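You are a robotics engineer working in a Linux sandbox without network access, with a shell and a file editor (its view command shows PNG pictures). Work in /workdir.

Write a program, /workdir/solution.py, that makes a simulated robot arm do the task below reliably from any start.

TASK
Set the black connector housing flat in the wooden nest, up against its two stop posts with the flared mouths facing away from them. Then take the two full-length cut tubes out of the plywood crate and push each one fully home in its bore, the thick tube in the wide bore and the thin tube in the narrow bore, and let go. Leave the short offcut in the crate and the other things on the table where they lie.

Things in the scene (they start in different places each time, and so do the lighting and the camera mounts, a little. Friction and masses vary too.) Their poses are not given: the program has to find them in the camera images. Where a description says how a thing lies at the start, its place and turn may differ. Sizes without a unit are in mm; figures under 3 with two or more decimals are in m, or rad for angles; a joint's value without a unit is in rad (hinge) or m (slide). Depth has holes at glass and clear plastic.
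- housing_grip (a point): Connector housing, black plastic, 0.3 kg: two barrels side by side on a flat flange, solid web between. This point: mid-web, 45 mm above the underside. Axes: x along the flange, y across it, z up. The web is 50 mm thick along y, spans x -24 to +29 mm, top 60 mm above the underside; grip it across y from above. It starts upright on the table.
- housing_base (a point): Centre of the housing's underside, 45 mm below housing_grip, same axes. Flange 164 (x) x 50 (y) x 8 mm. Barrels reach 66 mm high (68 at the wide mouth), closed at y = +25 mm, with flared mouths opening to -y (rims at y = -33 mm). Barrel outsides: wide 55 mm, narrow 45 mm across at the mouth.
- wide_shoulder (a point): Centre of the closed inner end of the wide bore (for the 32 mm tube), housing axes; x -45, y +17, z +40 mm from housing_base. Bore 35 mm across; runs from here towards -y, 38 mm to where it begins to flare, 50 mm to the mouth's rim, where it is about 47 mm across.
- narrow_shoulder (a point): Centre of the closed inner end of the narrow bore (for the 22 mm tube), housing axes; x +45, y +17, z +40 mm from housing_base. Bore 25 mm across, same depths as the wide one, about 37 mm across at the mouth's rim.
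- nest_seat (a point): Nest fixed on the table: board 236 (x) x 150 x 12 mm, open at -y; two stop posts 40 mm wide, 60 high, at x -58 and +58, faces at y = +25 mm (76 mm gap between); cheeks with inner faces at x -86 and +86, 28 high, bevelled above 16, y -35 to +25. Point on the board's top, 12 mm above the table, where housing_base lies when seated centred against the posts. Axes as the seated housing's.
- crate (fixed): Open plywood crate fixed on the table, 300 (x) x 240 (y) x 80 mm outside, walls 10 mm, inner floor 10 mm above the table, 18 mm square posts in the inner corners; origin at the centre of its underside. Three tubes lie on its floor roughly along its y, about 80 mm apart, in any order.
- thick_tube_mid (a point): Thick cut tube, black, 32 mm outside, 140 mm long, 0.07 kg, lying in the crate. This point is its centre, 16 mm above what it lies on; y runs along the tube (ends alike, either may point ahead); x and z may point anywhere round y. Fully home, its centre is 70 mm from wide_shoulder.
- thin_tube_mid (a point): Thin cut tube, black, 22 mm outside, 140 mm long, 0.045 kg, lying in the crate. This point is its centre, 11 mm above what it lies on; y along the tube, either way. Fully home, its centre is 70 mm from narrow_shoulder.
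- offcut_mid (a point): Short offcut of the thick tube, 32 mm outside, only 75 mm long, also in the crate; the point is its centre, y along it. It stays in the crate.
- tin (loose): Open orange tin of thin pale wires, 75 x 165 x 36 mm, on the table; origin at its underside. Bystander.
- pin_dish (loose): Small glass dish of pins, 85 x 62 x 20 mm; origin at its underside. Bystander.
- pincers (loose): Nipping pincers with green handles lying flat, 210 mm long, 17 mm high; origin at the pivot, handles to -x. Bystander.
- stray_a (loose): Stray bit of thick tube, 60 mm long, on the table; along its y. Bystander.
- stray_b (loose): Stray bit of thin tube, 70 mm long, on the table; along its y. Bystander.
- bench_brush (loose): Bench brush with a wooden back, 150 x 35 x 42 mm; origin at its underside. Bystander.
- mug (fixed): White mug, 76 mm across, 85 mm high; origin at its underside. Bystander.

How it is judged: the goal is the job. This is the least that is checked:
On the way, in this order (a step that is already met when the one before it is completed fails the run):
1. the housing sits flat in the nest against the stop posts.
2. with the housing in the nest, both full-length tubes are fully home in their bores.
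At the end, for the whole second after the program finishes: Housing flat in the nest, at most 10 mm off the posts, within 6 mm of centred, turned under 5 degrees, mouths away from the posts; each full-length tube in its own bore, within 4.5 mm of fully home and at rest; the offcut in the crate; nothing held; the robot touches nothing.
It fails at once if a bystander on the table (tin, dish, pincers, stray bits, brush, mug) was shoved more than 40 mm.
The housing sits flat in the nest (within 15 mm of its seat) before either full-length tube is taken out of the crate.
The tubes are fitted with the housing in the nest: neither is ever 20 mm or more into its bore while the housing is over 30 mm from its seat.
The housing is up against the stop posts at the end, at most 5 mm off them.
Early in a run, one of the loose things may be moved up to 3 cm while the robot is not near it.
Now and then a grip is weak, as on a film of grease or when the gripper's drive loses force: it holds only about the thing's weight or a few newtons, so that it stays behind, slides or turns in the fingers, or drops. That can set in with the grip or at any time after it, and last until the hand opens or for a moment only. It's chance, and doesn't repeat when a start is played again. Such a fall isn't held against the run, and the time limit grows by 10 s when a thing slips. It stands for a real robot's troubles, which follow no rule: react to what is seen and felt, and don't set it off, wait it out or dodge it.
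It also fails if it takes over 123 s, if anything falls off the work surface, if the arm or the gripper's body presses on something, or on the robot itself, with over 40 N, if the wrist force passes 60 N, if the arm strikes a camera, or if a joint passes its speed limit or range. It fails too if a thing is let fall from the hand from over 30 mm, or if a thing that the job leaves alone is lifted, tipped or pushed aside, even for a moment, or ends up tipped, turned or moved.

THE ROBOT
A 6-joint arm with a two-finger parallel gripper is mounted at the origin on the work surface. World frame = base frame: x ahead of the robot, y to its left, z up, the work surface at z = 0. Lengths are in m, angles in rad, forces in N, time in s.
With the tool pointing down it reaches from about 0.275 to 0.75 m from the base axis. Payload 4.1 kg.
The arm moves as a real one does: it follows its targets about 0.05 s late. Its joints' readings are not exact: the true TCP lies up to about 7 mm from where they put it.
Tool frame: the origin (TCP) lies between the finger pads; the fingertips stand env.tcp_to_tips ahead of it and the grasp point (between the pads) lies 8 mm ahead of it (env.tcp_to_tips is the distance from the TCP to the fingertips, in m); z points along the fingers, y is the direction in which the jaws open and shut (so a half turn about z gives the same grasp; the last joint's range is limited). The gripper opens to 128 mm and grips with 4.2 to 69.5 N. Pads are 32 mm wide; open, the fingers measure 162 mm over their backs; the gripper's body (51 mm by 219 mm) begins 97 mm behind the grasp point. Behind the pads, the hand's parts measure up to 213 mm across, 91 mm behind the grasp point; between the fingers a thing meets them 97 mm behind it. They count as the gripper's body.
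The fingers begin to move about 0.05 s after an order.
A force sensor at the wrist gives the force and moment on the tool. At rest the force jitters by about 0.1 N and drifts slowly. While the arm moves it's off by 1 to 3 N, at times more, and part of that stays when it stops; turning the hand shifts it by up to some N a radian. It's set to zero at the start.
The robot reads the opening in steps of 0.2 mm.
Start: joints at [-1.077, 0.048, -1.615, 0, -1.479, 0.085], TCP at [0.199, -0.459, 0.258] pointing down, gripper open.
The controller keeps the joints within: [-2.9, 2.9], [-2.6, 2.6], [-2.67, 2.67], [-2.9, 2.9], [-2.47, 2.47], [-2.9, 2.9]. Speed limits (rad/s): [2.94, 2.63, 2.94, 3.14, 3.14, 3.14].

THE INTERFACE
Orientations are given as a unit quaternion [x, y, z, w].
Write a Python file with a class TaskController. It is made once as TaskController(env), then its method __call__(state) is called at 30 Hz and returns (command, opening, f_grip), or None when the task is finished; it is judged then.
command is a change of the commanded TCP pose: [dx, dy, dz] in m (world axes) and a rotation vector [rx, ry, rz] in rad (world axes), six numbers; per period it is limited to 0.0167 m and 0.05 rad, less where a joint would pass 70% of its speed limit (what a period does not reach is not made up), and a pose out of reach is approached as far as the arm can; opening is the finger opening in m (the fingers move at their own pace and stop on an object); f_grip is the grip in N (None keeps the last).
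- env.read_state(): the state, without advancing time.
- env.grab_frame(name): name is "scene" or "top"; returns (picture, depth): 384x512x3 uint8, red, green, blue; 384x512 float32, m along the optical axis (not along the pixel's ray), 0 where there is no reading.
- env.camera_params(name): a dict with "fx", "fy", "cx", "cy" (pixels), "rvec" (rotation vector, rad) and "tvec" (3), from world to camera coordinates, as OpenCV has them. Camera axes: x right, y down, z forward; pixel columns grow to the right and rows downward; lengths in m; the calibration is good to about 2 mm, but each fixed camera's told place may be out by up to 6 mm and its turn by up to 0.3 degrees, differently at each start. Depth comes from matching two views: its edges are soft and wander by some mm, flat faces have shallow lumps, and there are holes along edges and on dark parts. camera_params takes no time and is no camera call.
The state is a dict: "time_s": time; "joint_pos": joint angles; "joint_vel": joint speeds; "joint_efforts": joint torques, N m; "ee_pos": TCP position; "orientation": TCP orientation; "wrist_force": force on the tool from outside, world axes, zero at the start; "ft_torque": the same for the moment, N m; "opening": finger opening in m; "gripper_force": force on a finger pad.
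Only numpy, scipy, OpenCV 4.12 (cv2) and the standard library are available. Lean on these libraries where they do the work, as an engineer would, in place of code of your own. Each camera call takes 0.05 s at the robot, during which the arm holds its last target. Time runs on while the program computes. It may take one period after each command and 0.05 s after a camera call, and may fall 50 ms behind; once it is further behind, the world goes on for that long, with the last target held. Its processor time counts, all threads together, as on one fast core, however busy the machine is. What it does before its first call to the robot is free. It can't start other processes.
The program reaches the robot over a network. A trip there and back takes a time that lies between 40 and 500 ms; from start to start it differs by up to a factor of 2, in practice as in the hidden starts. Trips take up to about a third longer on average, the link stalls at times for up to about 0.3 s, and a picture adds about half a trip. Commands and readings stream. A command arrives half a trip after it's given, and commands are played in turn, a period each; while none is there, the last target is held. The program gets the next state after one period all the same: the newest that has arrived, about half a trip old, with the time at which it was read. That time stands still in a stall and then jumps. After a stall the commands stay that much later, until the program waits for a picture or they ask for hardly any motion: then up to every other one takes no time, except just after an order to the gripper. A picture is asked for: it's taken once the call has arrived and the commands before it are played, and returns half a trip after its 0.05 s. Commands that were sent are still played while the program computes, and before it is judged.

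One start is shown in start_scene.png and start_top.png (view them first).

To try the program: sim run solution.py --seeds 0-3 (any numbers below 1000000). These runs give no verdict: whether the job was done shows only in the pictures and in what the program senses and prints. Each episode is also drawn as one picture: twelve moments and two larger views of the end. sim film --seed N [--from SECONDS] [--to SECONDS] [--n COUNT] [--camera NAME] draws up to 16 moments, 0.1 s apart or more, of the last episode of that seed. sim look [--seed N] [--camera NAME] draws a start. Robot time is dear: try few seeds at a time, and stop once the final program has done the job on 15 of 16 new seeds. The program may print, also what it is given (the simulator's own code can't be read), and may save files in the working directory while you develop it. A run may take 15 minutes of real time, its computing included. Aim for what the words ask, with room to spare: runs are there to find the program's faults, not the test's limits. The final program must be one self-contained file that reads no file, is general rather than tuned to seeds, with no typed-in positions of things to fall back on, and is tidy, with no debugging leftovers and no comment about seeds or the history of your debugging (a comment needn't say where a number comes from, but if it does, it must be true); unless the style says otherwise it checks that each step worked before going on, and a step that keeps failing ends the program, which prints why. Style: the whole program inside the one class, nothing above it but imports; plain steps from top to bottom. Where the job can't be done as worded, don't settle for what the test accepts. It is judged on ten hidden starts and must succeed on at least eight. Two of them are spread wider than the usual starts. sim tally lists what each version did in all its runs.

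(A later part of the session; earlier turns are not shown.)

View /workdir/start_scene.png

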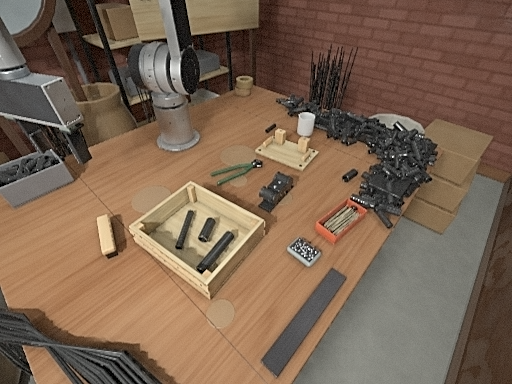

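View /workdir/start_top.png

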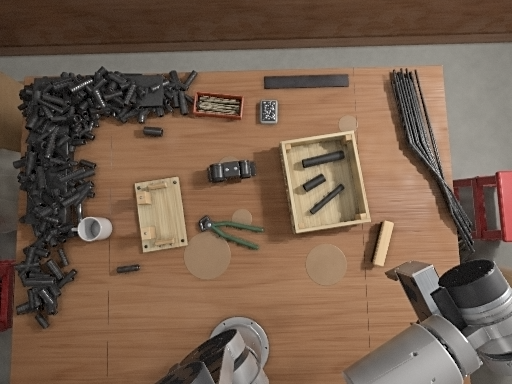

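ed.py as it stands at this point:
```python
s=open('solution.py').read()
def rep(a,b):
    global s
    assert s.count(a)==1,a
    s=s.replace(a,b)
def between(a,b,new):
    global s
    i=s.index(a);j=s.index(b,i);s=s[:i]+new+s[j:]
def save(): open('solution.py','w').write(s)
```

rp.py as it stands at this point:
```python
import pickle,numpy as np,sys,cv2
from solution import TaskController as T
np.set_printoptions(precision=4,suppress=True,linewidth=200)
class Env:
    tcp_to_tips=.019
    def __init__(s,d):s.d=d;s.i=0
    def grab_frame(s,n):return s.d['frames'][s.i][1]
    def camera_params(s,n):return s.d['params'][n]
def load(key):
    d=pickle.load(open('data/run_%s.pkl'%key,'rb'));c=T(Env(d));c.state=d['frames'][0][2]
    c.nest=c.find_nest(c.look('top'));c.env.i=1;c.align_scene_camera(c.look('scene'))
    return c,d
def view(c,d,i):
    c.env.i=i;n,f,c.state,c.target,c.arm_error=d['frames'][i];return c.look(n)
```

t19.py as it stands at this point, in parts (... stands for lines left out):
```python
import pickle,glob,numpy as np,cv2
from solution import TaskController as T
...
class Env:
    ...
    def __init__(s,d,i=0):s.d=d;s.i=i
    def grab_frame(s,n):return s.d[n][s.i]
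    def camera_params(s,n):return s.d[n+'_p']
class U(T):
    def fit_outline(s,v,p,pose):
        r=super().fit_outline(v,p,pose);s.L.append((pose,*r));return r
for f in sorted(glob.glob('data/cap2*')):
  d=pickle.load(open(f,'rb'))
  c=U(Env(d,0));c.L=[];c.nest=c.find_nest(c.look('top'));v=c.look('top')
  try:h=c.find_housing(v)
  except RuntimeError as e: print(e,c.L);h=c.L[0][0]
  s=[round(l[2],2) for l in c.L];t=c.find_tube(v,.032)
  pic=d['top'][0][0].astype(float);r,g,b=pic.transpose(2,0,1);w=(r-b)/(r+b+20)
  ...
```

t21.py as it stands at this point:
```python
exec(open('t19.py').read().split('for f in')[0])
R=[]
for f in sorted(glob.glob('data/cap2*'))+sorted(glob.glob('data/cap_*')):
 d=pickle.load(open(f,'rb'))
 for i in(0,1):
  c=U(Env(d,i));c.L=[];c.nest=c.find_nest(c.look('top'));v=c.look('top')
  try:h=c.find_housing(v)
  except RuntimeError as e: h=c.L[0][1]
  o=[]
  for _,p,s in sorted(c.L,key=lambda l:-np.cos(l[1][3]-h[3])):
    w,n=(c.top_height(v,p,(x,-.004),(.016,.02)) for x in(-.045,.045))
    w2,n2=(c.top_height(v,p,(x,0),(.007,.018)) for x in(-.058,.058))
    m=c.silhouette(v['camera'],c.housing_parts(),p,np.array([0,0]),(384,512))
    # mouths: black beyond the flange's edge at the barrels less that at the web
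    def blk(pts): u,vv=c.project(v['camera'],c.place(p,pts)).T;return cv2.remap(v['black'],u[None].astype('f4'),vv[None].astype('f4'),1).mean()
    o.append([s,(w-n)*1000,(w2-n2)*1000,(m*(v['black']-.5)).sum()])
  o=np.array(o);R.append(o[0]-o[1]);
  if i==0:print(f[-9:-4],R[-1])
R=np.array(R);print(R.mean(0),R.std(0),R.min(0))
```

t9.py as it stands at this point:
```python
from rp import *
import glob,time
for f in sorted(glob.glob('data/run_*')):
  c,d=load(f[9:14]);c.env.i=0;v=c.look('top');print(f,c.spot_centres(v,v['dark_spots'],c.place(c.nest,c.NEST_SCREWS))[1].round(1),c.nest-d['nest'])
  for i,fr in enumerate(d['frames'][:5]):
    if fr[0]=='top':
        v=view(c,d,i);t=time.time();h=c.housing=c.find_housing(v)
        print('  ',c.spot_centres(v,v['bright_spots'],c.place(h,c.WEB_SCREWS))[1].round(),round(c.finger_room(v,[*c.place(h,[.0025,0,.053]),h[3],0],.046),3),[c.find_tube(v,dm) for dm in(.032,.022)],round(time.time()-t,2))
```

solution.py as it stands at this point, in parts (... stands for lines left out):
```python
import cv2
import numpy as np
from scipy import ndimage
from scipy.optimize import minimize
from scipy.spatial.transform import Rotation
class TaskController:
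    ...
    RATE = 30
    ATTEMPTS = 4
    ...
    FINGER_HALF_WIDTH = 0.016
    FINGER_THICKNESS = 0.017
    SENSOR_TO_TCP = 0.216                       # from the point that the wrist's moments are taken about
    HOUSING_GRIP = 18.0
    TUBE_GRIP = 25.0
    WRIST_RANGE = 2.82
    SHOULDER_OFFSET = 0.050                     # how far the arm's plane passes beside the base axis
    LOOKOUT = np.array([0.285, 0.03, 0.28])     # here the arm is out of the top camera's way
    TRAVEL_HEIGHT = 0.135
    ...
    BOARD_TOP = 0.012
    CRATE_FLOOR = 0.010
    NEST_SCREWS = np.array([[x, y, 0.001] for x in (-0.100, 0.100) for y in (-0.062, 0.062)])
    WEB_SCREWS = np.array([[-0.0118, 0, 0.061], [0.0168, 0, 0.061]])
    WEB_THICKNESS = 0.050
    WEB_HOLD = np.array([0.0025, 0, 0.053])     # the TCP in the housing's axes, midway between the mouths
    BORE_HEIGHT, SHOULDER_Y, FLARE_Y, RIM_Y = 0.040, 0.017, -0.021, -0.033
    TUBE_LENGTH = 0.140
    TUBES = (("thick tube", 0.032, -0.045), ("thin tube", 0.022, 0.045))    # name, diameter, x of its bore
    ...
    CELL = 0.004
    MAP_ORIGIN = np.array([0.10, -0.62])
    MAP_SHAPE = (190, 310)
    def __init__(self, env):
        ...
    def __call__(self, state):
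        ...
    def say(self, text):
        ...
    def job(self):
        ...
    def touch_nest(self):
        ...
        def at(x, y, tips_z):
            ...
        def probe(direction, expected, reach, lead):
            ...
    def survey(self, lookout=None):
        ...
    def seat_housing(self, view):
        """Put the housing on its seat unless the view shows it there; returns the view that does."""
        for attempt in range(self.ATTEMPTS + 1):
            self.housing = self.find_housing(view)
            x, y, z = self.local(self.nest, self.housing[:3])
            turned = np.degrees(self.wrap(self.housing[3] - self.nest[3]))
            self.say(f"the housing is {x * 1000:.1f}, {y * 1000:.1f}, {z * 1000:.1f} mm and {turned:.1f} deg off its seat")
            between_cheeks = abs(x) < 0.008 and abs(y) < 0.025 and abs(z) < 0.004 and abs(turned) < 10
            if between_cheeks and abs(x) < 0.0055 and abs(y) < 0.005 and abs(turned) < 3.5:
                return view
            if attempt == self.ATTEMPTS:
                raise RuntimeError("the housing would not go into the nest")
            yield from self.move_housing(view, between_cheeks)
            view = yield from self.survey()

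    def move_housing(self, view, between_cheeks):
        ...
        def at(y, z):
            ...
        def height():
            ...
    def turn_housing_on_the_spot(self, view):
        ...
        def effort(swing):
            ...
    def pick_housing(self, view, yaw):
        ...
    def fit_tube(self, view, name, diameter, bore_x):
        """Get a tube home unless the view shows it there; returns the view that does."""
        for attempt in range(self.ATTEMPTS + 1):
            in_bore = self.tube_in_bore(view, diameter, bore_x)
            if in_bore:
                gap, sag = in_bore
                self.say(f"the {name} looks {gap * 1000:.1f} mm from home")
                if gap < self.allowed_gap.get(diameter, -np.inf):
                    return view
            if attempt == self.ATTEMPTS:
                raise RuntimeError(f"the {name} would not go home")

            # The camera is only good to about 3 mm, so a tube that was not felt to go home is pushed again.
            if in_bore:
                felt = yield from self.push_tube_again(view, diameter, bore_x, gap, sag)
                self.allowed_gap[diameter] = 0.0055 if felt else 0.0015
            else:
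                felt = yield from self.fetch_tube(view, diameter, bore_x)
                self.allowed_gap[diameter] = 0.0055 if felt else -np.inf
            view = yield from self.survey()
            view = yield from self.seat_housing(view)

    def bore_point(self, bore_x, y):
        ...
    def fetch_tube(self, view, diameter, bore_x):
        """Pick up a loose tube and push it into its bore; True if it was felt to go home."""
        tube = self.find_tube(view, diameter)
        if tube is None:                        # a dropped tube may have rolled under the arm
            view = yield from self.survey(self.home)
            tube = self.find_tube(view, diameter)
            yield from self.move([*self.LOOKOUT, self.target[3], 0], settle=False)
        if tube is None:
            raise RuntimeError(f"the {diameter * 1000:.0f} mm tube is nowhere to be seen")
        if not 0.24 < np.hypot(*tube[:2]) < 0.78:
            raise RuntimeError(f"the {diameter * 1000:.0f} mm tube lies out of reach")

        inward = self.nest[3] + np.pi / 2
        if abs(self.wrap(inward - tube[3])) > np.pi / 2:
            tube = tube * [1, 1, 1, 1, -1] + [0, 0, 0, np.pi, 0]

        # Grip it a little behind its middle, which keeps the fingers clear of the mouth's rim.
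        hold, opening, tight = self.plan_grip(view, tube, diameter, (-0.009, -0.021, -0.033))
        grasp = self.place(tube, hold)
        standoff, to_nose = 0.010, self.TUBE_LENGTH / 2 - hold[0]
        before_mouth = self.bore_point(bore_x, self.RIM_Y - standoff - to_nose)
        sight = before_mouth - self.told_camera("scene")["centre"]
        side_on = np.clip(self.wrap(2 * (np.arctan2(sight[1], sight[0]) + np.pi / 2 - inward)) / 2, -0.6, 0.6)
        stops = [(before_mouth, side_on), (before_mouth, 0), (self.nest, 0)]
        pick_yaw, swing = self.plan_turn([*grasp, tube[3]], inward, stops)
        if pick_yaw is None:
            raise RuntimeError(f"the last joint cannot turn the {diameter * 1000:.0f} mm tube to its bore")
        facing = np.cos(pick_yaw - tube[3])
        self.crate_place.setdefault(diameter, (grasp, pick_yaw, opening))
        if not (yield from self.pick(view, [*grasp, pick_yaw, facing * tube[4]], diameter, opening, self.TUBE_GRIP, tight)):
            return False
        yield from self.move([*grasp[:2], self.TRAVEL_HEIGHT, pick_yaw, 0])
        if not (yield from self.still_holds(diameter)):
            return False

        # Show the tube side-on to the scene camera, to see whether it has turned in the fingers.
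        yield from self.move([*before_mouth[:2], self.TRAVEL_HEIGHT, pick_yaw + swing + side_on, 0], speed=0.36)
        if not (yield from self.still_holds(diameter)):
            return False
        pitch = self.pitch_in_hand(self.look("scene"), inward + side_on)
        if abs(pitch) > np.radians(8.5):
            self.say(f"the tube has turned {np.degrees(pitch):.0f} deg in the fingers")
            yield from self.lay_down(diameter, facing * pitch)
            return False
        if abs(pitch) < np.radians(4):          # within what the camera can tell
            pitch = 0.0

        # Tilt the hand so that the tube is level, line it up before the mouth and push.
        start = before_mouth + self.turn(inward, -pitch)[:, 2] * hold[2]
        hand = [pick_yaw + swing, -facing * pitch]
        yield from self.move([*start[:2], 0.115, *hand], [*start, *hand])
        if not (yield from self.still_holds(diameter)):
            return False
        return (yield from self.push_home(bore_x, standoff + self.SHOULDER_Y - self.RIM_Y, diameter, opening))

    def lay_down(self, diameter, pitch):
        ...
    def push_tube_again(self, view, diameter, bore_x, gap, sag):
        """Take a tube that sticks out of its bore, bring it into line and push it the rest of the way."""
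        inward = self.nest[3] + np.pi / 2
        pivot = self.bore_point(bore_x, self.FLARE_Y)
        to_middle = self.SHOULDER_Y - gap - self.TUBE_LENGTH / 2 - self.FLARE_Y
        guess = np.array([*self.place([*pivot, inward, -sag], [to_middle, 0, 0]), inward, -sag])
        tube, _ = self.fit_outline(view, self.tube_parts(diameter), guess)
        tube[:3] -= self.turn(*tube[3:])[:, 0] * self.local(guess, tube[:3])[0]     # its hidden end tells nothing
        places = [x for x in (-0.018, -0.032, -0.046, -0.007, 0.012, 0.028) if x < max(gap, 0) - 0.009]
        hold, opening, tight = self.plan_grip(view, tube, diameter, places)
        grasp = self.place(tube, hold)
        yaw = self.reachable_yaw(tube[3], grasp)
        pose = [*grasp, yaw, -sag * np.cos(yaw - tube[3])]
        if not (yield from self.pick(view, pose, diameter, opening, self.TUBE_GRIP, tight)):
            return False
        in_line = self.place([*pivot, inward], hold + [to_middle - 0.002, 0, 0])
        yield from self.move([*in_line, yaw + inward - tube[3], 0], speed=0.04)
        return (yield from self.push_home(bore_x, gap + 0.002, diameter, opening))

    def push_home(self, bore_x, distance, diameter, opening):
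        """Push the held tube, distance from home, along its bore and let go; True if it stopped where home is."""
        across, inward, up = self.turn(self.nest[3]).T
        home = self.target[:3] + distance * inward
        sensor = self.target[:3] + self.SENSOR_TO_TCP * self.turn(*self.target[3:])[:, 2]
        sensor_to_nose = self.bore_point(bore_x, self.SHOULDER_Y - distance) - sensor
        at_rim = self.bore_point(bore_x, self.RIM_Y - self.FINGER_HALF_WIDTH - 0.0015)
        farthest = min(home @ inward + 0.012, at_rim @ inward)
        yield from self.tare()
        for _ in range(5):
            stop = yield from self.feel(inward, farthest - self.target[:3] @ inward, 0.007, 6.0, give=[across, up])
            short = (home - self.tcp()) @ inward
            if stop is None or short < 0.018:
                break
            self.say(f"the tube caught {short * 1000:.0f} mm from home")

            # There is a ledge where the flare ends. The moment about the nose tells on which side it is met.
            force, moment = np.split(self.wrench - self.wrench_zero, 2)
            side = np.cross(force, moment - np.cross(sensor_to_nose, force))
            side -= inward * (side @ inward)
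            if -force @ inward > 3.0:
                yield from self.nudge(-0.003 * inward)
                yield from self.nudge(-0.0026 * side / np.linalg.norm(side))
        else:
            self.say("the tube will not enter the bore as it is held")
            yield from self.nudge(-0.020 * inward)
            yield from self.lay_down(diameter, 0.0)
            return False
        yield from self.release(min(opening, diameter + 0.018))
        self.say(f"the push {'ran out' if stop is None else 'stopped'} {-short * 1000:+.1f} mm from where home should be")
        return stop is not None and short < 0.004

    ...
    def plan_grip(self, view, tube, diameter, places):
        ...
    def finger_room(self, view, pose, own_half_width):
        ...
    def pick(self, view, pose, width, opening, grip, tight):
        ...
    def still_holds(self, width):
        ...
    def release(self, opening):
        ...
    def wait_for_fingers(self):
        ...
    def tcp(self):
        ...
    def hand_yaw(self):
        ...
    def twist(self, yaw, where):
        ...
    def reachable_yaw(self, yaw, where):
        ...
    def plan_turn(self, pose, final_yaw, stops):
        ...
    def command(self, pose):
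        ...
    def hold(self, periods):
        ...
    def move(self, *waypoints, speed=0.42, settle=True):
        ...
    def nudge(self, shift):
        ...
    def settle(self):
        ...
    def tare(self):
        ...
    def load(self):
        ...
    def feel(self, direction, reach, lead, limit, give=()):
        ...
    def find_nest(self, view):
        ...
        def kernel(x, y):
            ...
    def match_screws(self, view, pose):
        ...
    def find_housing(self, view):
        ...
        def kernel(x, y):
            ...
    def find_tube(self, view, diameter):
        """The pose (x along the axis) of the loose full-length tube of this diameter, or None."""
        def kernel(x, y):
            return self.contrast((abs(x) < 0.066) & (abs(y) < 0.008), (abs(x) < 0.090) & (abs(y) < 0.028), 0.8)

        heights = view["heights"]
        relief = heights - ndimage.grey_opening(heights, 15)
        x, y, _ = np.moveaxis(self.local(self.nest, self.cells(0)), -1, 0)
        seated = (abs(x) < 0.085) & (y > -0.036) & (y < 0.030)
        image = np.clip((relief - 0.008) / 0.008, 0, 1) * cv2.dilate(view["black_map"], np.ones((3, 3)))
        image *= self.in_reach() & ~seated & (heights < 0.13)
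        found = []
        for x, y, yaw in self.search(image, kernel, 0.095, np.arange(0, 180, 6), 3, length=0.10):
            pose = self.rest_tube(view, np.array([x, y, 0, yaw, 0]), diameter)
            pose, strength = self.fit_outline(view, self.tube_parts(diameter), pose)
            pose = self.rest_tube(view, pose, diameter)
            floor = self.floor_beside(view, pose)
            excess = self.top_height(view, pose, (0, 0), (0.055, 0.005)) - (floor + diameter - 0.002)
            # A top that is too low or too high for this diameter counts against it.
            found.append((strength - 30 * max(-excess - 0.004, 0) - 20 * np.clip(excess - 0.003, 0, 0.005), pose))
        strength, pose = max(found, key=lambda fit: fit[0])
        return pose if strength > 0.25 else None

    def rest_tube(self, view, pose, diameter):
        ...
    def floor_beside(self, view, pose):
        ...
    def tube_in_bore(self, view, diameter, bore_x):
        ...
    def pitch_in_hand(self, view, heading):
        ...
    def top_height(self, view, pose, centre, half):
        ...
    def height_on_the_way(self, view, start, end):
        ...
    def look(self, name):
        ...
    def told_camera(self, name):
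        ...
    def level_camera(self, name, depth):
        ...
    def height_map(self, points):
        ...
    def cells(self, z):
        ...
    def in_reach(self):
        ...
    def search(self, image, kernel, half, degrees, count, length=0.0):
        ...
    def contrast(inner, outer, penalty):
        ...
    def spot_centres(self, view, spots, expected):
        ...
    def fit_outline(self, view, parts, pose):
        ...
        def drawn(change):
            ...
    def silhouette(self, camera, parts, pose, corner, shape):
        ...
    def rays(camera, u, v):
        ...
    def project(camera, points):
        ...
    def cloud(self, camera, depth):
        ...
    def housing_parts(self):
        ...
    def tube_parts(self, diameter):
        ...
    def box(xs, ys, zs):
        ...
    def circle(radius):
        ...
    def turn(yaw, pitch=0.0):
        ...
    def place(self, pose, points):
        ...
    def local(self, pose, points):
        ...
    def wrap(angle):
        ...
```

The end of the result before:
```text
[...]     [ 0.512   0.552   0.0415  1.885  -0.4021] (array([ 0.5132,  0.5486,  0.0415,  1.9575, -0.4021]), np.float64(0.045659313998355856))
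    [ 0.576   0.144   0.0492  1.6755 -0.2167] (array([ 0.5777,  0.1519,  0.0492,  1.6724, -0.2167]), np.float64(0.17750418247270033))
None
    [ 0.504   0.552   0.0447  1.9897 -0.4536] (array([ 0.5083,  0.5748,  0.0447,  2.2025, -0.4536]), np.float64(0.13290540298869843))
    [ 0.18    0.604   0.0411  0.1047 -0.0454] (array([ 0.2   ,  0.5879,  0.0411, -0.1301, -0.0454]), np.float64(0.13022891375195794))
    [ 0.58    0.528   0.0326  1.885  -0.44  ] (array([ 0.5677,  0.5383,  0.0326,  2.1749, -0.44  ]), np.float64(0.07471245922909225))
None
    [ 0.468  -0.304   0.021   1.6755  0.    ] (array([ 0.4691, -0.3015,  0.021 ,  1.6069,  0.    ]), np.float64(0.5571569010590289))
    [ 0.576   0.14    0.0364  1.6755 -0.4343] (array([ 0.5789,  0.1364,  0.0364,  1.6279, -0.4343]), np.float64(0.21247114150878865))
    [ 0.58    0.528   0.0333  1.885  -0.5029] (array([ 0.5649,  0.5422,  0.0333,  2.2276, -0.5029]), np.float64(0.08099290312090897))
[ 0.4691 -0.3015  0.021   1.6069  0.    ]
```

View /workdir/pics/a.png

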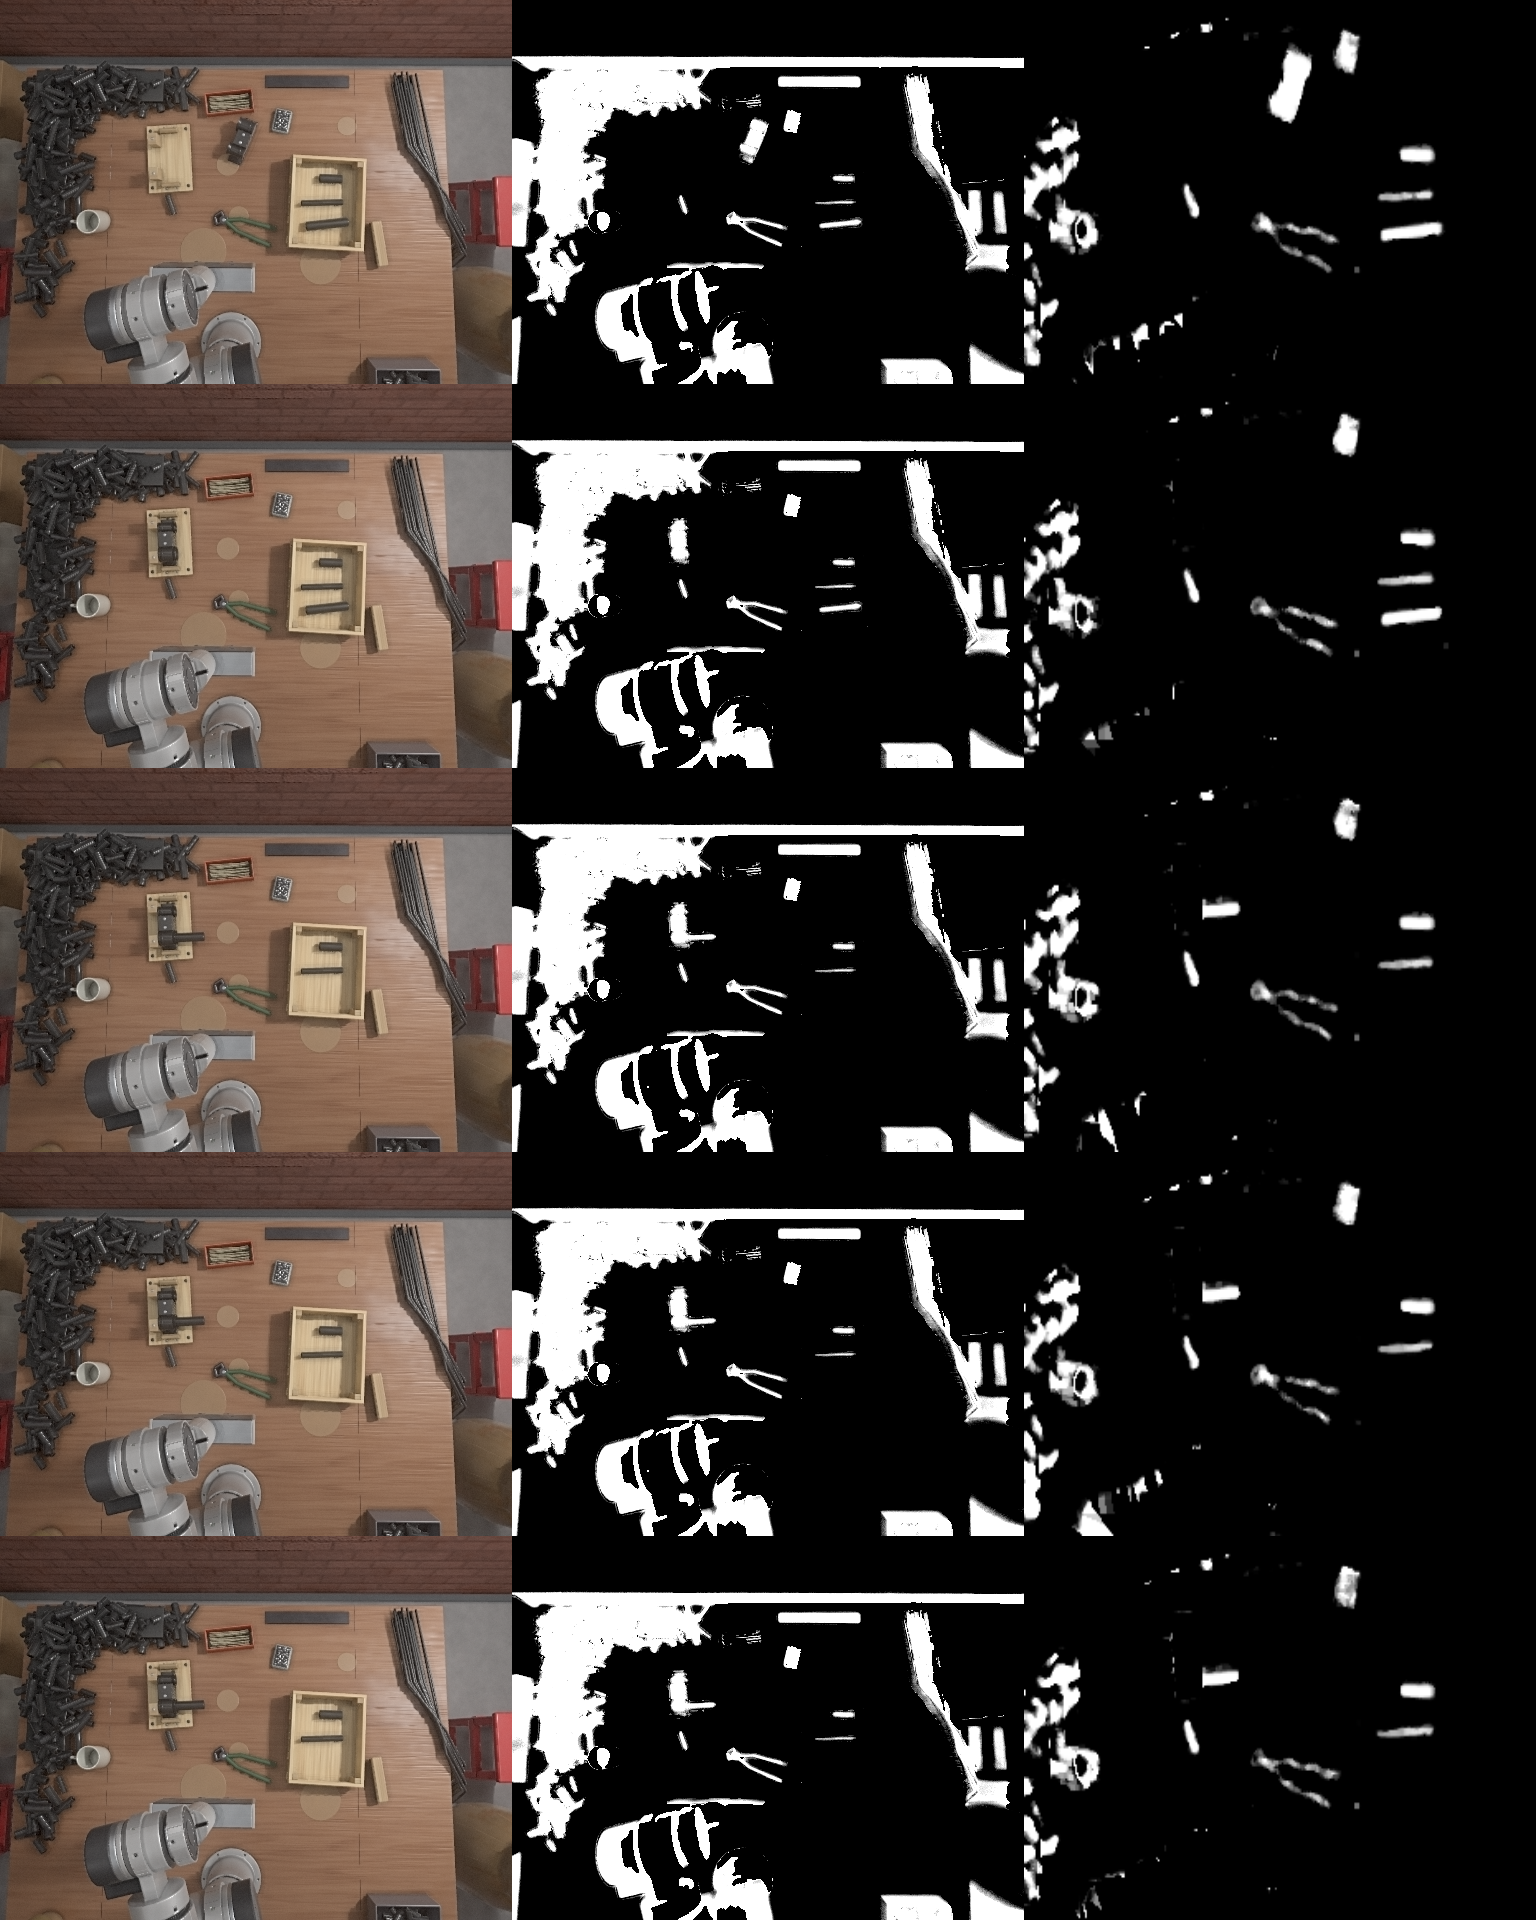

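```bash
cd /workdir && python3 - <<'E'
from ed import rep,between,save
between('''        image = np.clip((relief - 0.008)''','''            pose = self.rest_tube(view, np.array''','''        black = np.minimum(3 * cv2.dilate(view["black_map"], np.ones((3, 3))), 1)   # a thin tube takes on the wood's colour
        heap = cv2.morphologyEx(black, cv2.MORPH_OPEN, np.ones((21, 21))) > 0.5
        image = np.clip((relief - 0.007) / 0.007, 0, 1) * black * (self.in_reach() & ~seated & ~heap & (heights < 0.13))
        found = []
        for x, y, yaw in self.search(image, kernel, 0.095, np.arange(0, 180, 6), 5, length=0.10):
''')
save()
E
cat > t25.py <<'E'
exec(open('t19.py').read().split('for f in')[0])
import rp,time
class V(U):
    def search(s,image,*a,**k): r=super().search(image,*a,**k);s.im=image;s.r=r;return r
    def fit_outline(s,v,p,pose):
        r=T.fit_outline(s,v,p,pose);s.L.append(r);return r
def rep(c,v,name,dms=(.032,.022)):
    o=name
    for dm in dms:
        c.L=[];t0=time.process_time();t=c.find_tube(v,dm);dt=time.process_time()-t0;S=[]
        for p,s in c.L:
            p=c.rest_tube(v,p,dm);e=c.top_height(v,p,(0,0),(.055,.005))-(c.floor_beside(v,p)+dm-.002)
            S.append(s-30*max(-e-.004,0)-20*np.clip(e-.003,0,.005))
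        o+='  | %d %s'%(np.argmax(S),np.round(S,2))
    print(o,'%.2f'%dt)
for f in sorted(glob.glob('data/cap2*'))+sorted(glob.glob('data/cap_*')):
  d=pickle.load(open(f,'rb'));c=V(Env(d,0));c.L=[];c.nest=c.find_nest(c.look('top'));rep(c,c.look('top'),f[-9:-4])
for f in sorted(glob.glob('data/run_*')):
  d=pickle.load(open(f,'rb'));c=V(rp.Env(d));c.nest=c.find_nest(c.look('top'))
  for i,fr in enumerate(d['frames']):
    if fr[0]=='top' and fr[2]['time_s']>30: c.env.i=i;rep(c,c.look('top'),f[-9:-4]+' %3d'%fr[2]['time_s'])
E
python3 t25.py
```

```text
02009  | 1 [ 0.12  0.51  0.06 -0.17  0.12]  | 0 [0.52 0.26 0.06 0.24 0.11] 0.22
08702  | 1 [ 0.1   0.56 -0.25  0.06  0.18]  | 0 [0.55 0.31 0.27 0.06 0.21] 0.19
49476  | 1 [0.04 0.57 0.07 0.16 0.09]  | 0 [0.58 0.36 0.04 0.15 0.12] 0.21
52188  | 1 [ 0.14  0.54  0.06 -0.11  0.09]  | 0 [ 0.55  0.31  0.03  0.21 -0.01] 0.19
54907  | 1 [ 0.12  0.58 -0.18  0.17  0.04]  | 0 [0.61 0.31 0.26 0.11 0.08] 0.19
55180  | 2 [0.06 0.11 0.5  0.07 0.05]  | 0 [0.52 0.15 0.25 0.08 0.07] 0.21
55759  | 1 [0.26 0.57 0.13 0.16 0.17]  | 0 [0.56 0.23 0.06 0.14 0.18] 0.20
55890  | 1 [0.2  0.53 0.09 0.14 0.09]  | 0 [0.5  0.28 0.01 0.08 0.12] 0.20
58485  | 2 [0.04 0.06 0.49 0.25 0.15]  | 0 [0.57 0.04 0.26 0.14 0.19] 0.18
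61477  | 1 [0.16 0.54 0.14 0.11 0.22]  | 0 [0.5  0.27 0.16 0.23 0.12] 0.21
61686  | 1 [-0.04  0.56  0.05  0.09  0.06]  | 0 [0.58 0.29 0.02 0.14 0.12] 0.20
64431  | 1 [ 0.23  0.58  0.15  0.07 -0.2 ]  | 0 [0.59 0.33 0.19 0.07 0.27] 0.22
68684  | 1 [0.04 0.55 0.09 0.1  0.21]  | 0 [0.56 0.29 0.09 0.1  0.11] 0.20
69244  | 1 [0.06 0.48 0.07 0.19 0.  ]  | 0 [0.5  0.23 0.1  0.17 0.02] 0.20
70705  | 1 [0.17 0.49 0.1  0.15 0.23]  | 0 [0.48 0.19 0.09 0.12 0.15] 0.20
71623  | 1 [0.13 0.55 0.05 0.26 0.17]  | 0 [0.58 0.28 0.04 0.13 0.2 ] 0.22
71930  | 2 [0.17 0.23 0.52 0.17 0.16]  | 0 [0.59 0.11 0.22 0.15 0.19] 0.21
72596  | 1 [ 0.03  0.58  0.13  0.07 -0.12]  | 0 [0.58 0.32 0.1  0.09 0.15] 0.20
72602  | 1 [ 0.14  0.47  0.07  0.15 -0.12]  | 0 [ 0.48  0.17  0.1   0.13 -0.23] 0.20
74373  | 1 [ 0.07  0.56 -0.22  0.06  0.06]  | 0 [0.55 0.29 0.2  0.05 0.08] 0.21
76728  | 1 [-0.02  0.53 -0.08  0.09  0.03]  | 0 [0.52 0.26 0.23 0.08 0.1 ] 0.21
78965  | 1 [ 0.27  0.59  0.07 -0.01  0.1 ]  | 0 [0.59 0.32 0.02 0.11 0.13] 0.21
79555  | 1 [ 0.03  0.45  0.04 -0.21 -0.18]  | 0 [0.52 0.22 0.06 0.08 0.26] 0.19
79747  | 1 [ 0.04  0.52  0.13  0.03 -0.24]  | 0 [ 0.57  0.29  0.14 -0.03  0.19] 0.20
80075  | 1 [-0.    0.51  0.14  0.13  0.15]  | 0 [0.55 0.22 0.08 0.11 0.07] 0.19
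80533  | 1 [ 0.16  0.59  0.13  0.12 -0.2 ]  | 0 [0.59 0.27 0.13 0.12 0.3 ] 0.18
81009  | 1 [ 0.07  0.49  0.05 -0.07  0.09]  | 0 [ 0.53  0.24 -0.04  0.13  0.11] 0.20
82118  | 1 [0.08 0.59 0.07 0.1  0.14]  | 0 [0.59 0.3  0.02 0.12 0.14] 0.20
85297  | 1 [0.19 0.52 0.08 0.16 0.13]  | 0 [ 0.58  0.23 -0.03  0.18  0.18] 0.19
88479  | 1 [0.21 0.39 0.12 0.22 0.07]  | 0 [0.49 0.18 0.16 0.17 0.13] 0.20
90090  | 1 [ 0.07  0.5  -0.03  0.    0.16]  | 0 [ 0.51  0.25 -0.02 -0.01  0.08] 0.18
90437  | 1 [ 0.2   0.5  -0.11  0.15  0.19]  | 0 [0.54 0.27 0.29 0.15 0.07] 0.20
91121  | 1 [0.17 0.56 0.04 0.05 0.03]  | 0 [0.56 0.31 0.   0.06 0.04] 0.22
92484  | 2 [ 0.08  0.07  0.46 -0.14  0.12]  | 0 [0.51 0.05 0.2  0.23 0.12] 0.19
93257  | 1 [ 0.12  0.5   0.15 -0.16  0.07]  | 0 [0.58 0.24 0.18 0.24 0.14] 0.21
93870  | 1 [0.24 0.51 0.12 0.06 0.18]  | 0 [0.6  0.18 0.14 0.11 0.13] 0.21
95730  | 1 [-0.03  0.61  0.19 -0.22  0.19]  | 0 [0.63 0.36 0.11 0.28 0.09] 0.21
97768  | 2 [0.26 0.07 0.56 0.06 0.14]  | 0 [0.55 0.01 0.29 0.15 0.14] 0.21
98007  | 1 [0.07 0.56 0.08 0.04 0.16]  | 0 [ 0.58  0.29  0.12  0.06 -0.01] 0.19
99041  | 1 [ 0.15  0.53 -0.09  0.15  0.12]  | 0 [0.56 0.26 0.33 0.18 0.  ] 0.20
81130  | 2 [ 0.06 -0.12  0.57 -0.06  0.17]  | 0 [0.6  0.27 0.3  0.24 0.2 ] 0.22
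81163  | 1 [0.1  0.47 0.16 0.24 0.1 ]  | 0 [0.51 0.21 0.12 0.14 0.12] 0.21
81170  | 1 [ 0.11  0.59  0.11 -0.18  0.12]  | 0 [ 0.57  0.34 -0.01  0.25  0.16] 0.21
81285  | 1 [0.21 0.56 0.15 0.13 0.16]  | 0 [0.55 0.29 0.18 0.11 0.14] 0.20
86368  | 1 [0.11 0.57 0.19 0.04 0.05]  | 0 [0.59 0.28 0.21 0.06 0.15] 0.21
86393  | 1 [0.03 0.45 0.13 0.03 0.03]  | 0 [0.39 0.22 0.16 0.03 0.06] 0.19
86503  | 1 [0.09 0.59 0.08 0.16 0.08]  | 0 [0.6  0.35 0.07 0.05 0.09] 0.21
86516  | 2 [0.1  0.07 0.56 0.1  0.13]  | 0 [0.57 0.01 0.29 0.08 0.12] 0.19
54951  50  | 1 [ 0.08  0.57 -0.1   0.02 -0.17]  | 0 [0.6  0.3  0.18 0.14 0.24] 0.21
54951  69  | 4 [-0.04  0.19  0.27 -0.07  0.38]  | 0 [0.6  0.17 0.17 0.22 0.19] 0.20
54951  89  | 2 [-0.06 -0.18  0.26  0.21  0.06]  | 2 [0.23 0.2  0.31 0.09 0.2 ] 0.23
67554  38  | 2 [0.14 0.08 0.55 0.06 0.04]  | 0 [0.59 0.06 0.3  0.1  0.09] 0.20
67554  61  | 2 [ 0.2   0.09  0.54 -0.19  0.06]  | 0 [0.59 0.04 0.31 0.23 0.09] 0.20
67554  83  | 4 [0.19 0.09 0.17 0.03 0.28]  | 0 [ 0.59  0.06  0.13 -0.01  0.16] 0.19
67554 104  | 3 [ 0.07  0.06 -0.25  0.23  0.07]  | 3 [0.06 0.14 0.19 0.27 0.15] 0.18
76009  44  | 1 [0.16 0.58 0.1  0.11 0.19]  | 0 [ 0.6   0.34 -0.01  0.14  0.11] 0.19
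76009  64  | 2 [0.11 0.09 0.19 0.16 0.1 ]  | 0 [ 0.6  -0.    0.11  0.1   0.02] 0.19
76009  84  | 3 [0.09 0.09 0.   0.25 0.18]  | 1 [ 0.08  0.44 -0.07  0.18  0.13] 0.19
78280  39  | 1 [ 0.17  0.57 -0.01  0.18 -0.2 ]  | 0 [0.59 0.29 0.1  0.11 0.18] 0.20
78280  58  | 1 [ 0.13  0.36  0.24  0.09 -0.32]  | 0 [0.59 0.2  0.17 0.07 0.17] 0.21
78280  78  | 3 [ 0.17 -0.57  0.06  0.41  0.24]  | 0 [ 0.59 -0.28  0.12  0.29  0.18] 0.21
78280  98  | 1 [ 0.2   0.36  0.06 -0.17  0.25]  | 0 [0.24 0.21 0.19 0.21 0.17] 0.21
79747  51  | 1 [ 0.1   0.52 -0.19  0.04 -0.29]  | 0 [0.56 0.29 0.22 0.14 0.1 ] 0.21
79747  70  | 4 [ 0.09 -0.04 -0.12  0.12  0.2 ]  | 0 [ 0.56  0.14  0.07 -0.03  0.12] 0.20
79747  81  | 4 [ 0.1   0.11 -0.26  0.06  0.16]  | 0 [0.56 0.03 0.18 0.16 0.21] 0.18
79747  91  | 4 [ 0.04 -0.23  0.29 -0.18  0.32]  | 0 [0.56 0.2  0.12 0.22 0.16] 0.20
79747 110  | 1 [-0.22  0.27  0.21 -0.04 -0.25]  | 1 [0.17 0.34 0.11 0.12 0.19] 0.20
86589  43  | 1 [ 0.17  0.56 -0.19 -0.23  0.01]  | 0 [ 0.55  0.3   0.22  0.02 -0.11] 0.19
86589  64  | 3 [ 0.19 -0.16 -0.14  0.27 -0.17]  | 0 [0.55 0.2  0.14 0.17 0.09] 0.20
86589  89  | 3 [-0.2  -0.15  0.15  0.28 -0.64]  | 2 [0.2  0.14 0.29 0.16 0.09] 0.20
87275  41  | 2 [0.14 0.12 0.55 0.18 0.04]  | 0 [ 0.53 -0.01  0.23  0.06  0.  ] 0.20
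87275  62  | 3 [ 0.12  0.04  0.08  0.22 -0.08]  | 0 [ 0.52 -0.01  0.17  0.07  0.06] 0.19
87275  84  | 4 [0.14 0.27 0.14 0.03 0.32]  | 4 [0.01 0.16 0.07 0.16 0.21] 0.19
88479  43  | 1 [ 0.18  0.39  0.19  0.06 -0.24]  | 0 [ 0.48  0.21  0.17 -0.19  0.16] 0.19
88479  64  | 1 [ 0.19  0.43  0.2  -0.18  0.03]  | 0 [ 0.48  0.14  0.18  0.1  -0.  ] 0.20
94206  39  | 2 [ 0.11  0.08  0.59  0.08 -0.23]  | 0 [0.57 0.03 0.33 0.13 0.22] 0.19
94206  60  | 4 [ 0.2   0.22  0.18 -0.28  0.25]  | 0 [0.57 0.02 0.1  0.13 0.15] 0.18
94206  75  | 1 [ 0.01  0.2  -0.23 -0.04 -0.15]  | 0 [0.48 0.09 0.25 0.08 0.15] 0.21
94206 104  | 3 [ 0.08  0.17 -0.    0.22 -0.17]  | 3 [0.02 0.09 0.02 0.27 0.23] 0.20
98096  36  | 1 [ 0.17  0.47  0.15  0.06 -0.33]  | 0 [ 0.51  0.21  0.07  0.13 -0.01] 0.20
98096  55  | 2 [0.13 0.12 0.25 0.24 0.03]  | 0 [0.51 0.05 0.13 0.11 0.12] 0.20
98096  74  | 2 [-0.58 -0.    0.25  0.06 -0.13]  | 2 [-0.28  0.12  0.14 -0.04  0.07] 0.19
98234  46  | 1 [ 0.07  0.54  0.12 -0.18  0.25]  | 0 [0.57 0.27 0.24 0.17 0.23] 0.22
98234  67  | 3 [ 0.08  0.05 -0.07  0.23 -0.1 ]  | 0 [ 0.56 -0.33  0.19  0.12  0.15] 0.20
98234  89  | 3 [-0.14  0.28 -0.04  0.38  0.29]  | 1 [0.18 0.22 0.19 0.08 0.09] 0.23
```

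```bash
cd /workdir && cat > t26.py <<'E'
exec(open('t25.py').read().split('def rep')[0])
from scipy import ndimage
rows=[]
def rep(c,v,name):
    for dm in (.032,.022):
        c.L=[];t=c.find_tube(v,dm)
        for p,s in c.L:
            p=c.rest_tube(v,p,dm);e=c.top_height(v,p,(0,0),(.055,.005))-(c.floor_beside(v,p)+dm-.002)
            S=s-30*max(-e-.004,0)-20*np.clip(e-.003,0,.005)
            def m(pts): ij=(c.place(p,pts)[:,:2]-c.MAP_ORIGIN)/c.CELL;return ndimage.map_coordinates(c.im,ij.T,order=1)
            ax=m([[x,0,0] for x in np.linspace(-.06,.06,13)])
            if S>.29: rows.append((round(S,2),name,dm,p.round(2).tolist(),round(ax.mean(),2),round(ax.min(),2),round(e*1000)))
exec('for f in'+open('t25.py').read().split('\nfor f in',1)[1])
for r in sorted(rows):
    if r[0]<.47 or r[4]<.95: print(*r)
E
python3 t26.py
```

```text
0.29 68684 0.022 [0.59, -0.29, 0.02, 1.58, 0.0] 1.0 1.0 8
0.29 78280  39 0.022 [0.59, -0.31, 0.02, 1.55, 0.0] 1.0 1.0 8
0.29 79747 0.022 [0.4, -0.32, 0.02, 1.69, 0.0] 1.0 1.0 9
0.29 79747  51 0.022 [0.4, -0.32, 0.02, 1.69, 0.0] 1.0 1.0 9
0.29 86516 0.022 [0.57, -0.13, 0.02, 1.42, 0.0] 1.0 1.0 9
0.29 97768 0.022 [0.53, -0.32, 0.02, 1.38, 0.0] 1.0 1.0 11
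0.3 54951  50 0.022 [0.44, -0.35, 0.02, 1.34, 0.0] 1.0 1.0 11
0.3 67554  38 0.022 [0.34, -0.3, 0.02, 1.71, 0.0] 1.0 1.0 12
0.3 80533 0.022 [0.37, -0.06, 0.01, 1.55, 0.0] 0.78 0.56 -8
0.3 81130 0.022 [0.44, -0.35, 0.02, 1.36, 0.0] 1.0 1.0 12
0.3 82118 0.022 [0.4, -0.39, 0.02, 1.6, 0.0] 1.0 1.0 10
0.3 86589  43 0.022 [0.43, -0.29, 0.02, 1.46, 0.0] 1.0 1.0 11
0.31 08702 0.022 [0.53, -0.39, 0.02, 1.56, 0.0] 1.0 1.0 11
0.31 52188 0.022 [0.55, -0.14, 0.02, 1.55, 0.0] 1.0 1.0 10
0.31 54907 0.022 [0.58, -0.34, 0.02, 1.22, 0.0] 1.0 1.0 10
0.31 54951  89 0.022 [0.47, 0.14, 0.05, 1.59, -0.21] 0.62 0.0 27
0.31 67554  61 0.022 [0.34, -0.3, 0.02, 1.71, 0.0] 1.0 1.0 11
0.31 91121 0.022 [0.42, -0.28, 0.02, 1.47, 0.0] 1.0 1.0 8
0.32 72596 0.022 [0.56, -0.33, 0.02, 1.62, 0.0] 1.0 1.0 11
0.32 78965 0.022 [0.55, -0.31, 0.02, 1.53, 0.0] 1.0 1.0 10
0.32 79747  91 0.032 [0.55, -0.36, 0.01, 1.57, -0.34] 0.62 0.0 -3
0.32 87275  84 0.032 [0.65, 0.18, 0.03, 1.5, -0.18] 0.61 0.0 -3
0.33 64431 0.022 [0.34, -0.36, 0.02, 1.59, 0.0] 1.0 1.0 10
0.33 94206  39 0.022 [0.5, -0.33, 0.02, 1.44, 0.0] 1.0 1.0 11
0.33 99041 0.022 [0.32, -0.05, 0.01, 1.38, 0.0] 0.81 0.2 -7
0.34 76009  44 0.022 [0.44, -0.17, 0.02, 1.37, 0.0] 1.0 1.0 8
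0.34 79747 110 0.022 [0.67, 0.18, 0.05, 1.75, -0.41] 0.55 0.0 24
0.34 81170 0.022 [0.5, -0.33, 0.02, 1.44, 0.0] 1.0 1.0 10
0.35 86503 0.022 [0.44, -0.17, 0.02, 1.37, 0.0] 1.0 1.0 7
0.36 49476 0.022 [0.59, -0.3, 0.02, 1.55, 0.0] 1.0 1.0 9
0.36 78280  58 0.032 [0.46, -0.26, 0.01, 1.73, -0.23] 0.64 0.0 -3
0.36 78280  98 0.032 [0.46, -0.27, 0.01, 1.57, -0.3] 0.68 0.0 -2
0.36 95730 0.022 [0.43, -0.35, 0.02, 1.61, 0.0] 1.0 1.0 10
0.38 54951  69 0.032 [0.36, -0.31, 0.01, 1.51, 0.35] 0.62 0.0 -2
0.38 98234  89 0.032 [0.41, 0.23, 0.05, 1.58, -0.21] 0.62 0.0 20
0.39 86393 0.022 [0.54, -0.27, 0.02, 1.4, 0.0] 1.0 1.0 -1
0.39 88479 0.032 [0.34, -0.31, 0.03, 1.47, 0.0] 1.0 1.0 1
0.39 88479  43 0.032 [0.34, -0.31, 0.03, 1.46, 0.0] 1.0 1.0 1
0.41 78280  78 0.032 [0.46, -0.23, 0.04, 1.6, -0.28] 0.62 0.0 -1
0.43 88479  64 0.032 [0.33, -0.31, 0.03, 1.45, 0.0] 1.0 1.0 -1
0.44 76009  84 0.022 [0.57, 0.24, 0.05, 1.67, -0.33] 0.6 0.0 23
0.45 79555 0.032 [0.6, -0.2, 0.03, 0.7, 0.0] 1.0 1.0 -2
0.45 86393 0.032 [0.47, -0.29, 0.03, 1.51, 0.0] 1.0 1.0 1
0.46 92484 0.032 [0.58, -0.29, 0.03, 1.43, 0.0] 1.0 1.0 0
0.58 61686 0.022 [0.39, -0.24, 0.02, 1.57, 0.0] 0.85 0.24 -4
0.59 78280  78 0.022 [0.51, -0.3, 0.02, 1.45, 0.0] 0.94 0.54 -2
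```

```bash
cd /workdir && python3 - <<'E'
from ed import rep,between,save
between('''            # A top that is too low or too high''','''        strength, pose = max(found, key=lambda fit: fit[0])
        return pose if''','''            axis = self.place(pose, np.outer(np.linspace(-0.06, 0.06, 13), [1, 0, 0]))
            filled = ndimage.map_coordinates(image, ((axis[:, :2] - self.MAP_ORIGIN) / self.CELL).T, order=1).mean()

            # It counts against it if its top is too low or too high for this diameter, or if it is too short.
            doubt = 30 * max(-excess - 0.004, 0) + 20 * np.clip(excess - 0.003, 0, 0.005) + max(0.9 - filled, 0)
            found.append((strength - doubt, pose))
''')
save()
E
python3 t10.py | grep -v "^[0-9]"; sim run solution.py --seeds 311,319,206
```

```text
  tight data/cap2_79555.pkl [(array([-0.009,  0.000,  0.009]), np.float64(0.04341497476760528), np.True_), (array([-0.009,  0.000,  0.012]), np.float64(0.04502832625905137), np.False_)]
  tight data/cap2_97768.pkl [(array([-0.009,  0.000,  0.009]), np.float64(0.042), np.True_), (array([-0.009,  0.000,  0.012]), np.float64(0.048), np.False_)]
  tight data/cap2_97768.pkl [(array([-0.009,  0.000,  0.009]), np.float64(0.043158376899110694), np.True_), (array([-0.009,  0.000,  0.012]), np.float64(0.048), np.False_)]
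seed 311: ran (84.66 s, 1.05 s of it while the program computed)
  peaks (forces smoothed over 0.04 s; joint_speed as a share of its limit): {'wrist_N': 22.38, 'joint_speed': 0.56}
  printed:
     17.3 s: touched the nest; the arm reads [-0.2  2.   2.3] mm off the camera
     20.0 s: the housing is 109.9, -141.1, -12.0 mm and -174.0 deg off its seat
     33.2 s: the housing met a cheek
     43.0 s: the housing is 0.4, -1.8, -0.0 mm and -0.0 deg off its seat
     59.6 s: the push stopped +5.7 mm from where home should be
     62.8 s: the housing is 0.5, -1.8, -0.0 mm and 0.2 deg off its seat
     62.8 s: the thick tube looks 2.6 mm from home
     79.7 s: the push stopped +5.5 mm from where home should be
     82.8 s: the housing is 0.4, -1.8, -0.0 mm and 0.0 deg off its seat
     82.8 s: the thin tube looks -0.9 mm from home
     82.8 s: the thick tube looks 3.0 mm from home
     82.8 s: done
seed 319: ran (84.03 s, 1.02 s of it while the program computed)
  peaks (forces smoothed over 0.04 s; joint_speed as a share of its limit): {'wrist_N': 21.08, 'joint_speed': 0.56}
  printed:
     16.4 s: touched the nest; the arm reads [4.6 1.2 3. ] mm off the camera
     19.4 s: the housing is -106.1, -214.7, -12.0 mm and 107.7 deg off its seat
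     38.8 s: the housing is -2.1, -2.8, -0.0 mm and -0.2 deg off its seat
     52.9 s: the tube caught 31 mm from home
     56.6 s: the push stopped +4.5 mm from where home should be
     59.6 s: the housing is -3.2, -2.5, -0.0 mm and 0.1 deg off its seat
     59.6 s: the thick tube looks -4.0 mm from home
     74.3 s: the tube caught 34 mm from home
     78.9 s: the push stopped +4.9 mm from where home should be
     82.2 s: the housing is -3.4, -2.9, -0.0 mm and -0.4 deg off its seat
     82.2 s: the thin tube looks 1.4 mm from home
     82.2 s: the thick tube looks -3.7 mm from home
     82.2 s: done
seed 206: ran (90.47 s, 1.18 s of it while the program computed)
  peaks (forces smoothed over 0.04 s; joint_speed as a share of its limit): {'wrist_N': 22.45, 'joint_speed': 0.48}
  printed:
     16.2 s: touched the nest; the arm reads [0.4 1.8 2.9] mm off the camera
     19.1 s: the housing is 43.5, -258.9, -12.0 mm and 167.2 deg off its seat
     19.1 s: turning the housing by -13 deg on the spot first
     29.6 s: the housing is 43.2, -260.1, -12.0 mm and 153.8 deg off its seat
     50.6 s: the housing is -2.9, -1.3, -0.0 mm and -0.6 deg off its seat
     66.4 s: the push stopped +4.1 mm from where home should be
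     69.6 s: the housing is -2.9, -1.2, -0.0 mm and 0.0 deg off its seat
     69.6 s: the thick tube looks 3.1 mm from home
     85.5 s: the push stopped +4.8 mm from where home should be
     88.7 s: the housing is -2.9, -1.2, -0.0 mm and -0.4 deg off its seat
     88.7 s: the thin tube looks 0.7 mm from home
     88.7 s: the thick tube looks -3.4 mm from home
     88.7 s: done
seed 206 drawn, picture: /workdir/pics/film_98_206.png
seed 311 drawn, picture: /workdir/pics/film_98_311.png
seed 319 drawn, picture: /workdir/pics/film_98_319.png
3 run
```

```bash
cd /workdir && python3 - <<'E'
from ed import rep,between,save
rep('''            if between_cheeks and abs(x) < 0.0055 and abs(y) < 0.005 and abs(turned) < 3.5:''','''            if between_cheeks and abs(y) < 0.005 and abs(turned) < 3.5:     # the cheeks keep it within 4 mm of centred''')
rep('''            between_cheeks = abs(x) < 0.008 and''','''            between_cheeks = abs(x) < 0.007 and''')
rep("self.allowed_gap[diameter] = 0.0055 if felt else 0.0015","self.allowed_gap[diameter] = 0.0075 if felt else 0.0015")
rep("# The camera is only good to about 3 mm,","# The camera is only good to about 4 mm,")
rep("self.SHOULDER_Y - self.RIM_Y, diameter, opening))","self.SHOULDER_Y - self.RIM_Y, 0.004, diameter, opening))")
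rep("gap + 0.002, diameter, opening))","gap + 0.002, 0.0075, diameter, opening))")
rep('''    def push_home(self, bore_x, distance, diameter, opening):
        """Push the held tube, distance from home, along its bore and let go; True if it stopped where home is."""''','''    def push_home(self, bore_x, distance, doubt, diameter, opening):
        """Push the held tube along its bore and let go; True if it met a stop where home is, which is
        distance ahead or up to doubt less."""''')
rep("return stop is not None and short < 0.004","return stop is not None and short < doubt")
save()
E
python3 -m pyflakes solution.py 2>&1 | head; awk 'length>122' solution.py; sim run solution.py --seeds 400-403
```

```text
            self.say(f"the housing is {x * 1000:.1f}, {y * 1000:.1f}, {z * 1000:.1f} mm and {turned:.1f} deg off its seat")
        if not (yield from self.pick(view, [*grasp, pick_yaw, facing * tube[4]], diameter, opening, self.TUBE_GRIP, tight)):
        black = np.minimum(3 * cv2.dilate(view["black_map"], np.ones((3, 3))), 1)   # a thin tube takes on the wood's colour
            parts.append(np.array([[x + u, y, self.BORE_HEIGHT + v] for y, radius in ((0.025, barrel), (self.RIM_Y, mouth))
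seed 400: ran (85.17 s, 1.04 s of it while the program computed)
  peaks (forces smoothed over 0.04 s; joint_speed as a share of its limit): {'wrist_N': 29.03, 'joint_speed': 0.56}
  printed:
     18.2 s: touched the nest; the arm reads [4.1 4.7 2. ] mm off the camera
     20.8 s: the housing is 22.6, -227.1, -12.0 mm and 84.2 deg off its seat
     40.3 s: the housing is -1.7, -1.3, -0.0 mm and -0.1 deg off its seat
     58.7 s: the push stopped +5.2 mm from where home should be
     62.0 s: the housing is -1.7, -1.2, -0.0 mm and 0.1 deg off its seat
     62.0 s: the thick tube looks 2.0 mm from home
     79.9 s: the push stopped +3.0 mm from where home should be
     83.2 s: the housing is -1.8, -1.3, -0.0 mm and -0.1 deg off its seat
     83.2 s: the thin tube looks 0.7 mm from home
     83.2 s: the thick tube looks 2.1 mm from home
     83.2 s: done
seed 401: ran (78.7 s, 1.08 s of it while the program computed)
  peaks (forces smoothed over 0.04 s; joint_speed as a share of its limit): {'wrist_N': 22.29, 'joint_speed': 0.55}
  printed:
     15.9 s: touched the nest; the arm reads [4.1 5.8 2.4] mm off the camera
     18.6 s: the housing is 204.8, -156.9, -12.0 mm and -178.2 deg off its seat
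     40.4 s: the housing is -2.7, -1.9, -0.0 mm and -0.1 deg off its seat
     55.9 s: the push stopped +4.8 mm from where home should be
     59.0 s: the housing is -2.7, -1.7, -0.0 mm and 0.4 deg off its seat
     59.0 s: the thick tube looks 1.9 mm from home
     73.9 s: the push stopped +2.3 mm from where home should be
     76.8 s: the housing is -2.7, -1.8, -0.0 mm and 0.1 deg off its seat
     76.8 s: the thin tube looks -1.3 mm from home
     76.8 s: the thick tube looks 0.1 mm from home
     76.8 s: done
seed 402: ran (84.31 s, 1.05 s of it while the program computed)
  peaks (forces smoothed over 0.04 s; joint_speed as a share of its limit): {'wrist_N': 24.51, 'joint_speed': 0.55}
  printed:
     17.2 s: touched the nest; the arm reads [5.1 1.1 2.3] mm off the camera
     20.0 s: the housing is 82.8, -204.8, -12.0 mm and 97.4 deg off its seat
     39.5 s: the housing is -0.2, -2.0, -0.0 mm and -0.1 deg off its seat
     57.3 s: the push stopped +3.9 mm from where home should be
     60.3 s: the housing is -0.3, -1.6, -0.0 mm and 0.1 deg off its seat
     60.3 s: the thick tube looks 2.7 mm from home
     74.3 s: the tube caught 40 mm from home
     79.4 s: the push stopped +1.6 mm from where home should be
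     82.4 s: the housing is -0.4, -1.5, -0.0 mm and 0.1 deg off its seat
     82.4 s: the thin tube looks 0.2 mm from home
     82.4 s: the thick tube looks 2.9 mm from home
     82.4 s: done
seed 403: ran (85.25 s, 1.15 s of it while the program computed)
  peaks (forces smoothed over 0.04 s; joint_speed as a share of its limit): {'wrist_N': 28.12, 'joint_speed': 0.49}
  printed:
     19.4 s: touched the nest; the arm reads [-4.   4.6  2.1] mm off the camera
     22.1 s: the housing is 0.8, -153.4, -12.0 mm and 19.0 deg off its seat
     40.1 s: the housing is 1.5, -2.4, -0.0 mm and 0.3 deg off its seat
     58.4 s: the push stopped +5.1 mm from where home should be
     61.5 s: the housing is 1.3, -2.1, -0.0 mm and 0.1 deg off its seat
     61.5 s: the thick tube looks -1.5 mm from home
     80.0 s: the push stopped +3.0 mm from where home should be
     83.2 s: the housing is 1.3, -2.1, -0.0 mm and 0.4 deg off its seat
     83.2 s: the thin tube looks 0.8 mm from home
     83.2 s: the thick tube looks -1.9 mm from home
     83.2 s: done
seed 400 drawn, picture: /workdir/pics/film_102_400.png
seed 401 drawn, picture: /workdir/pics/film_102_401.png
seed 402 drawn, picture: /workdir/pics/film_102_402.png
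seed 403 drawn, picture: /workdir/pics/film_102_403.png
4 run
```

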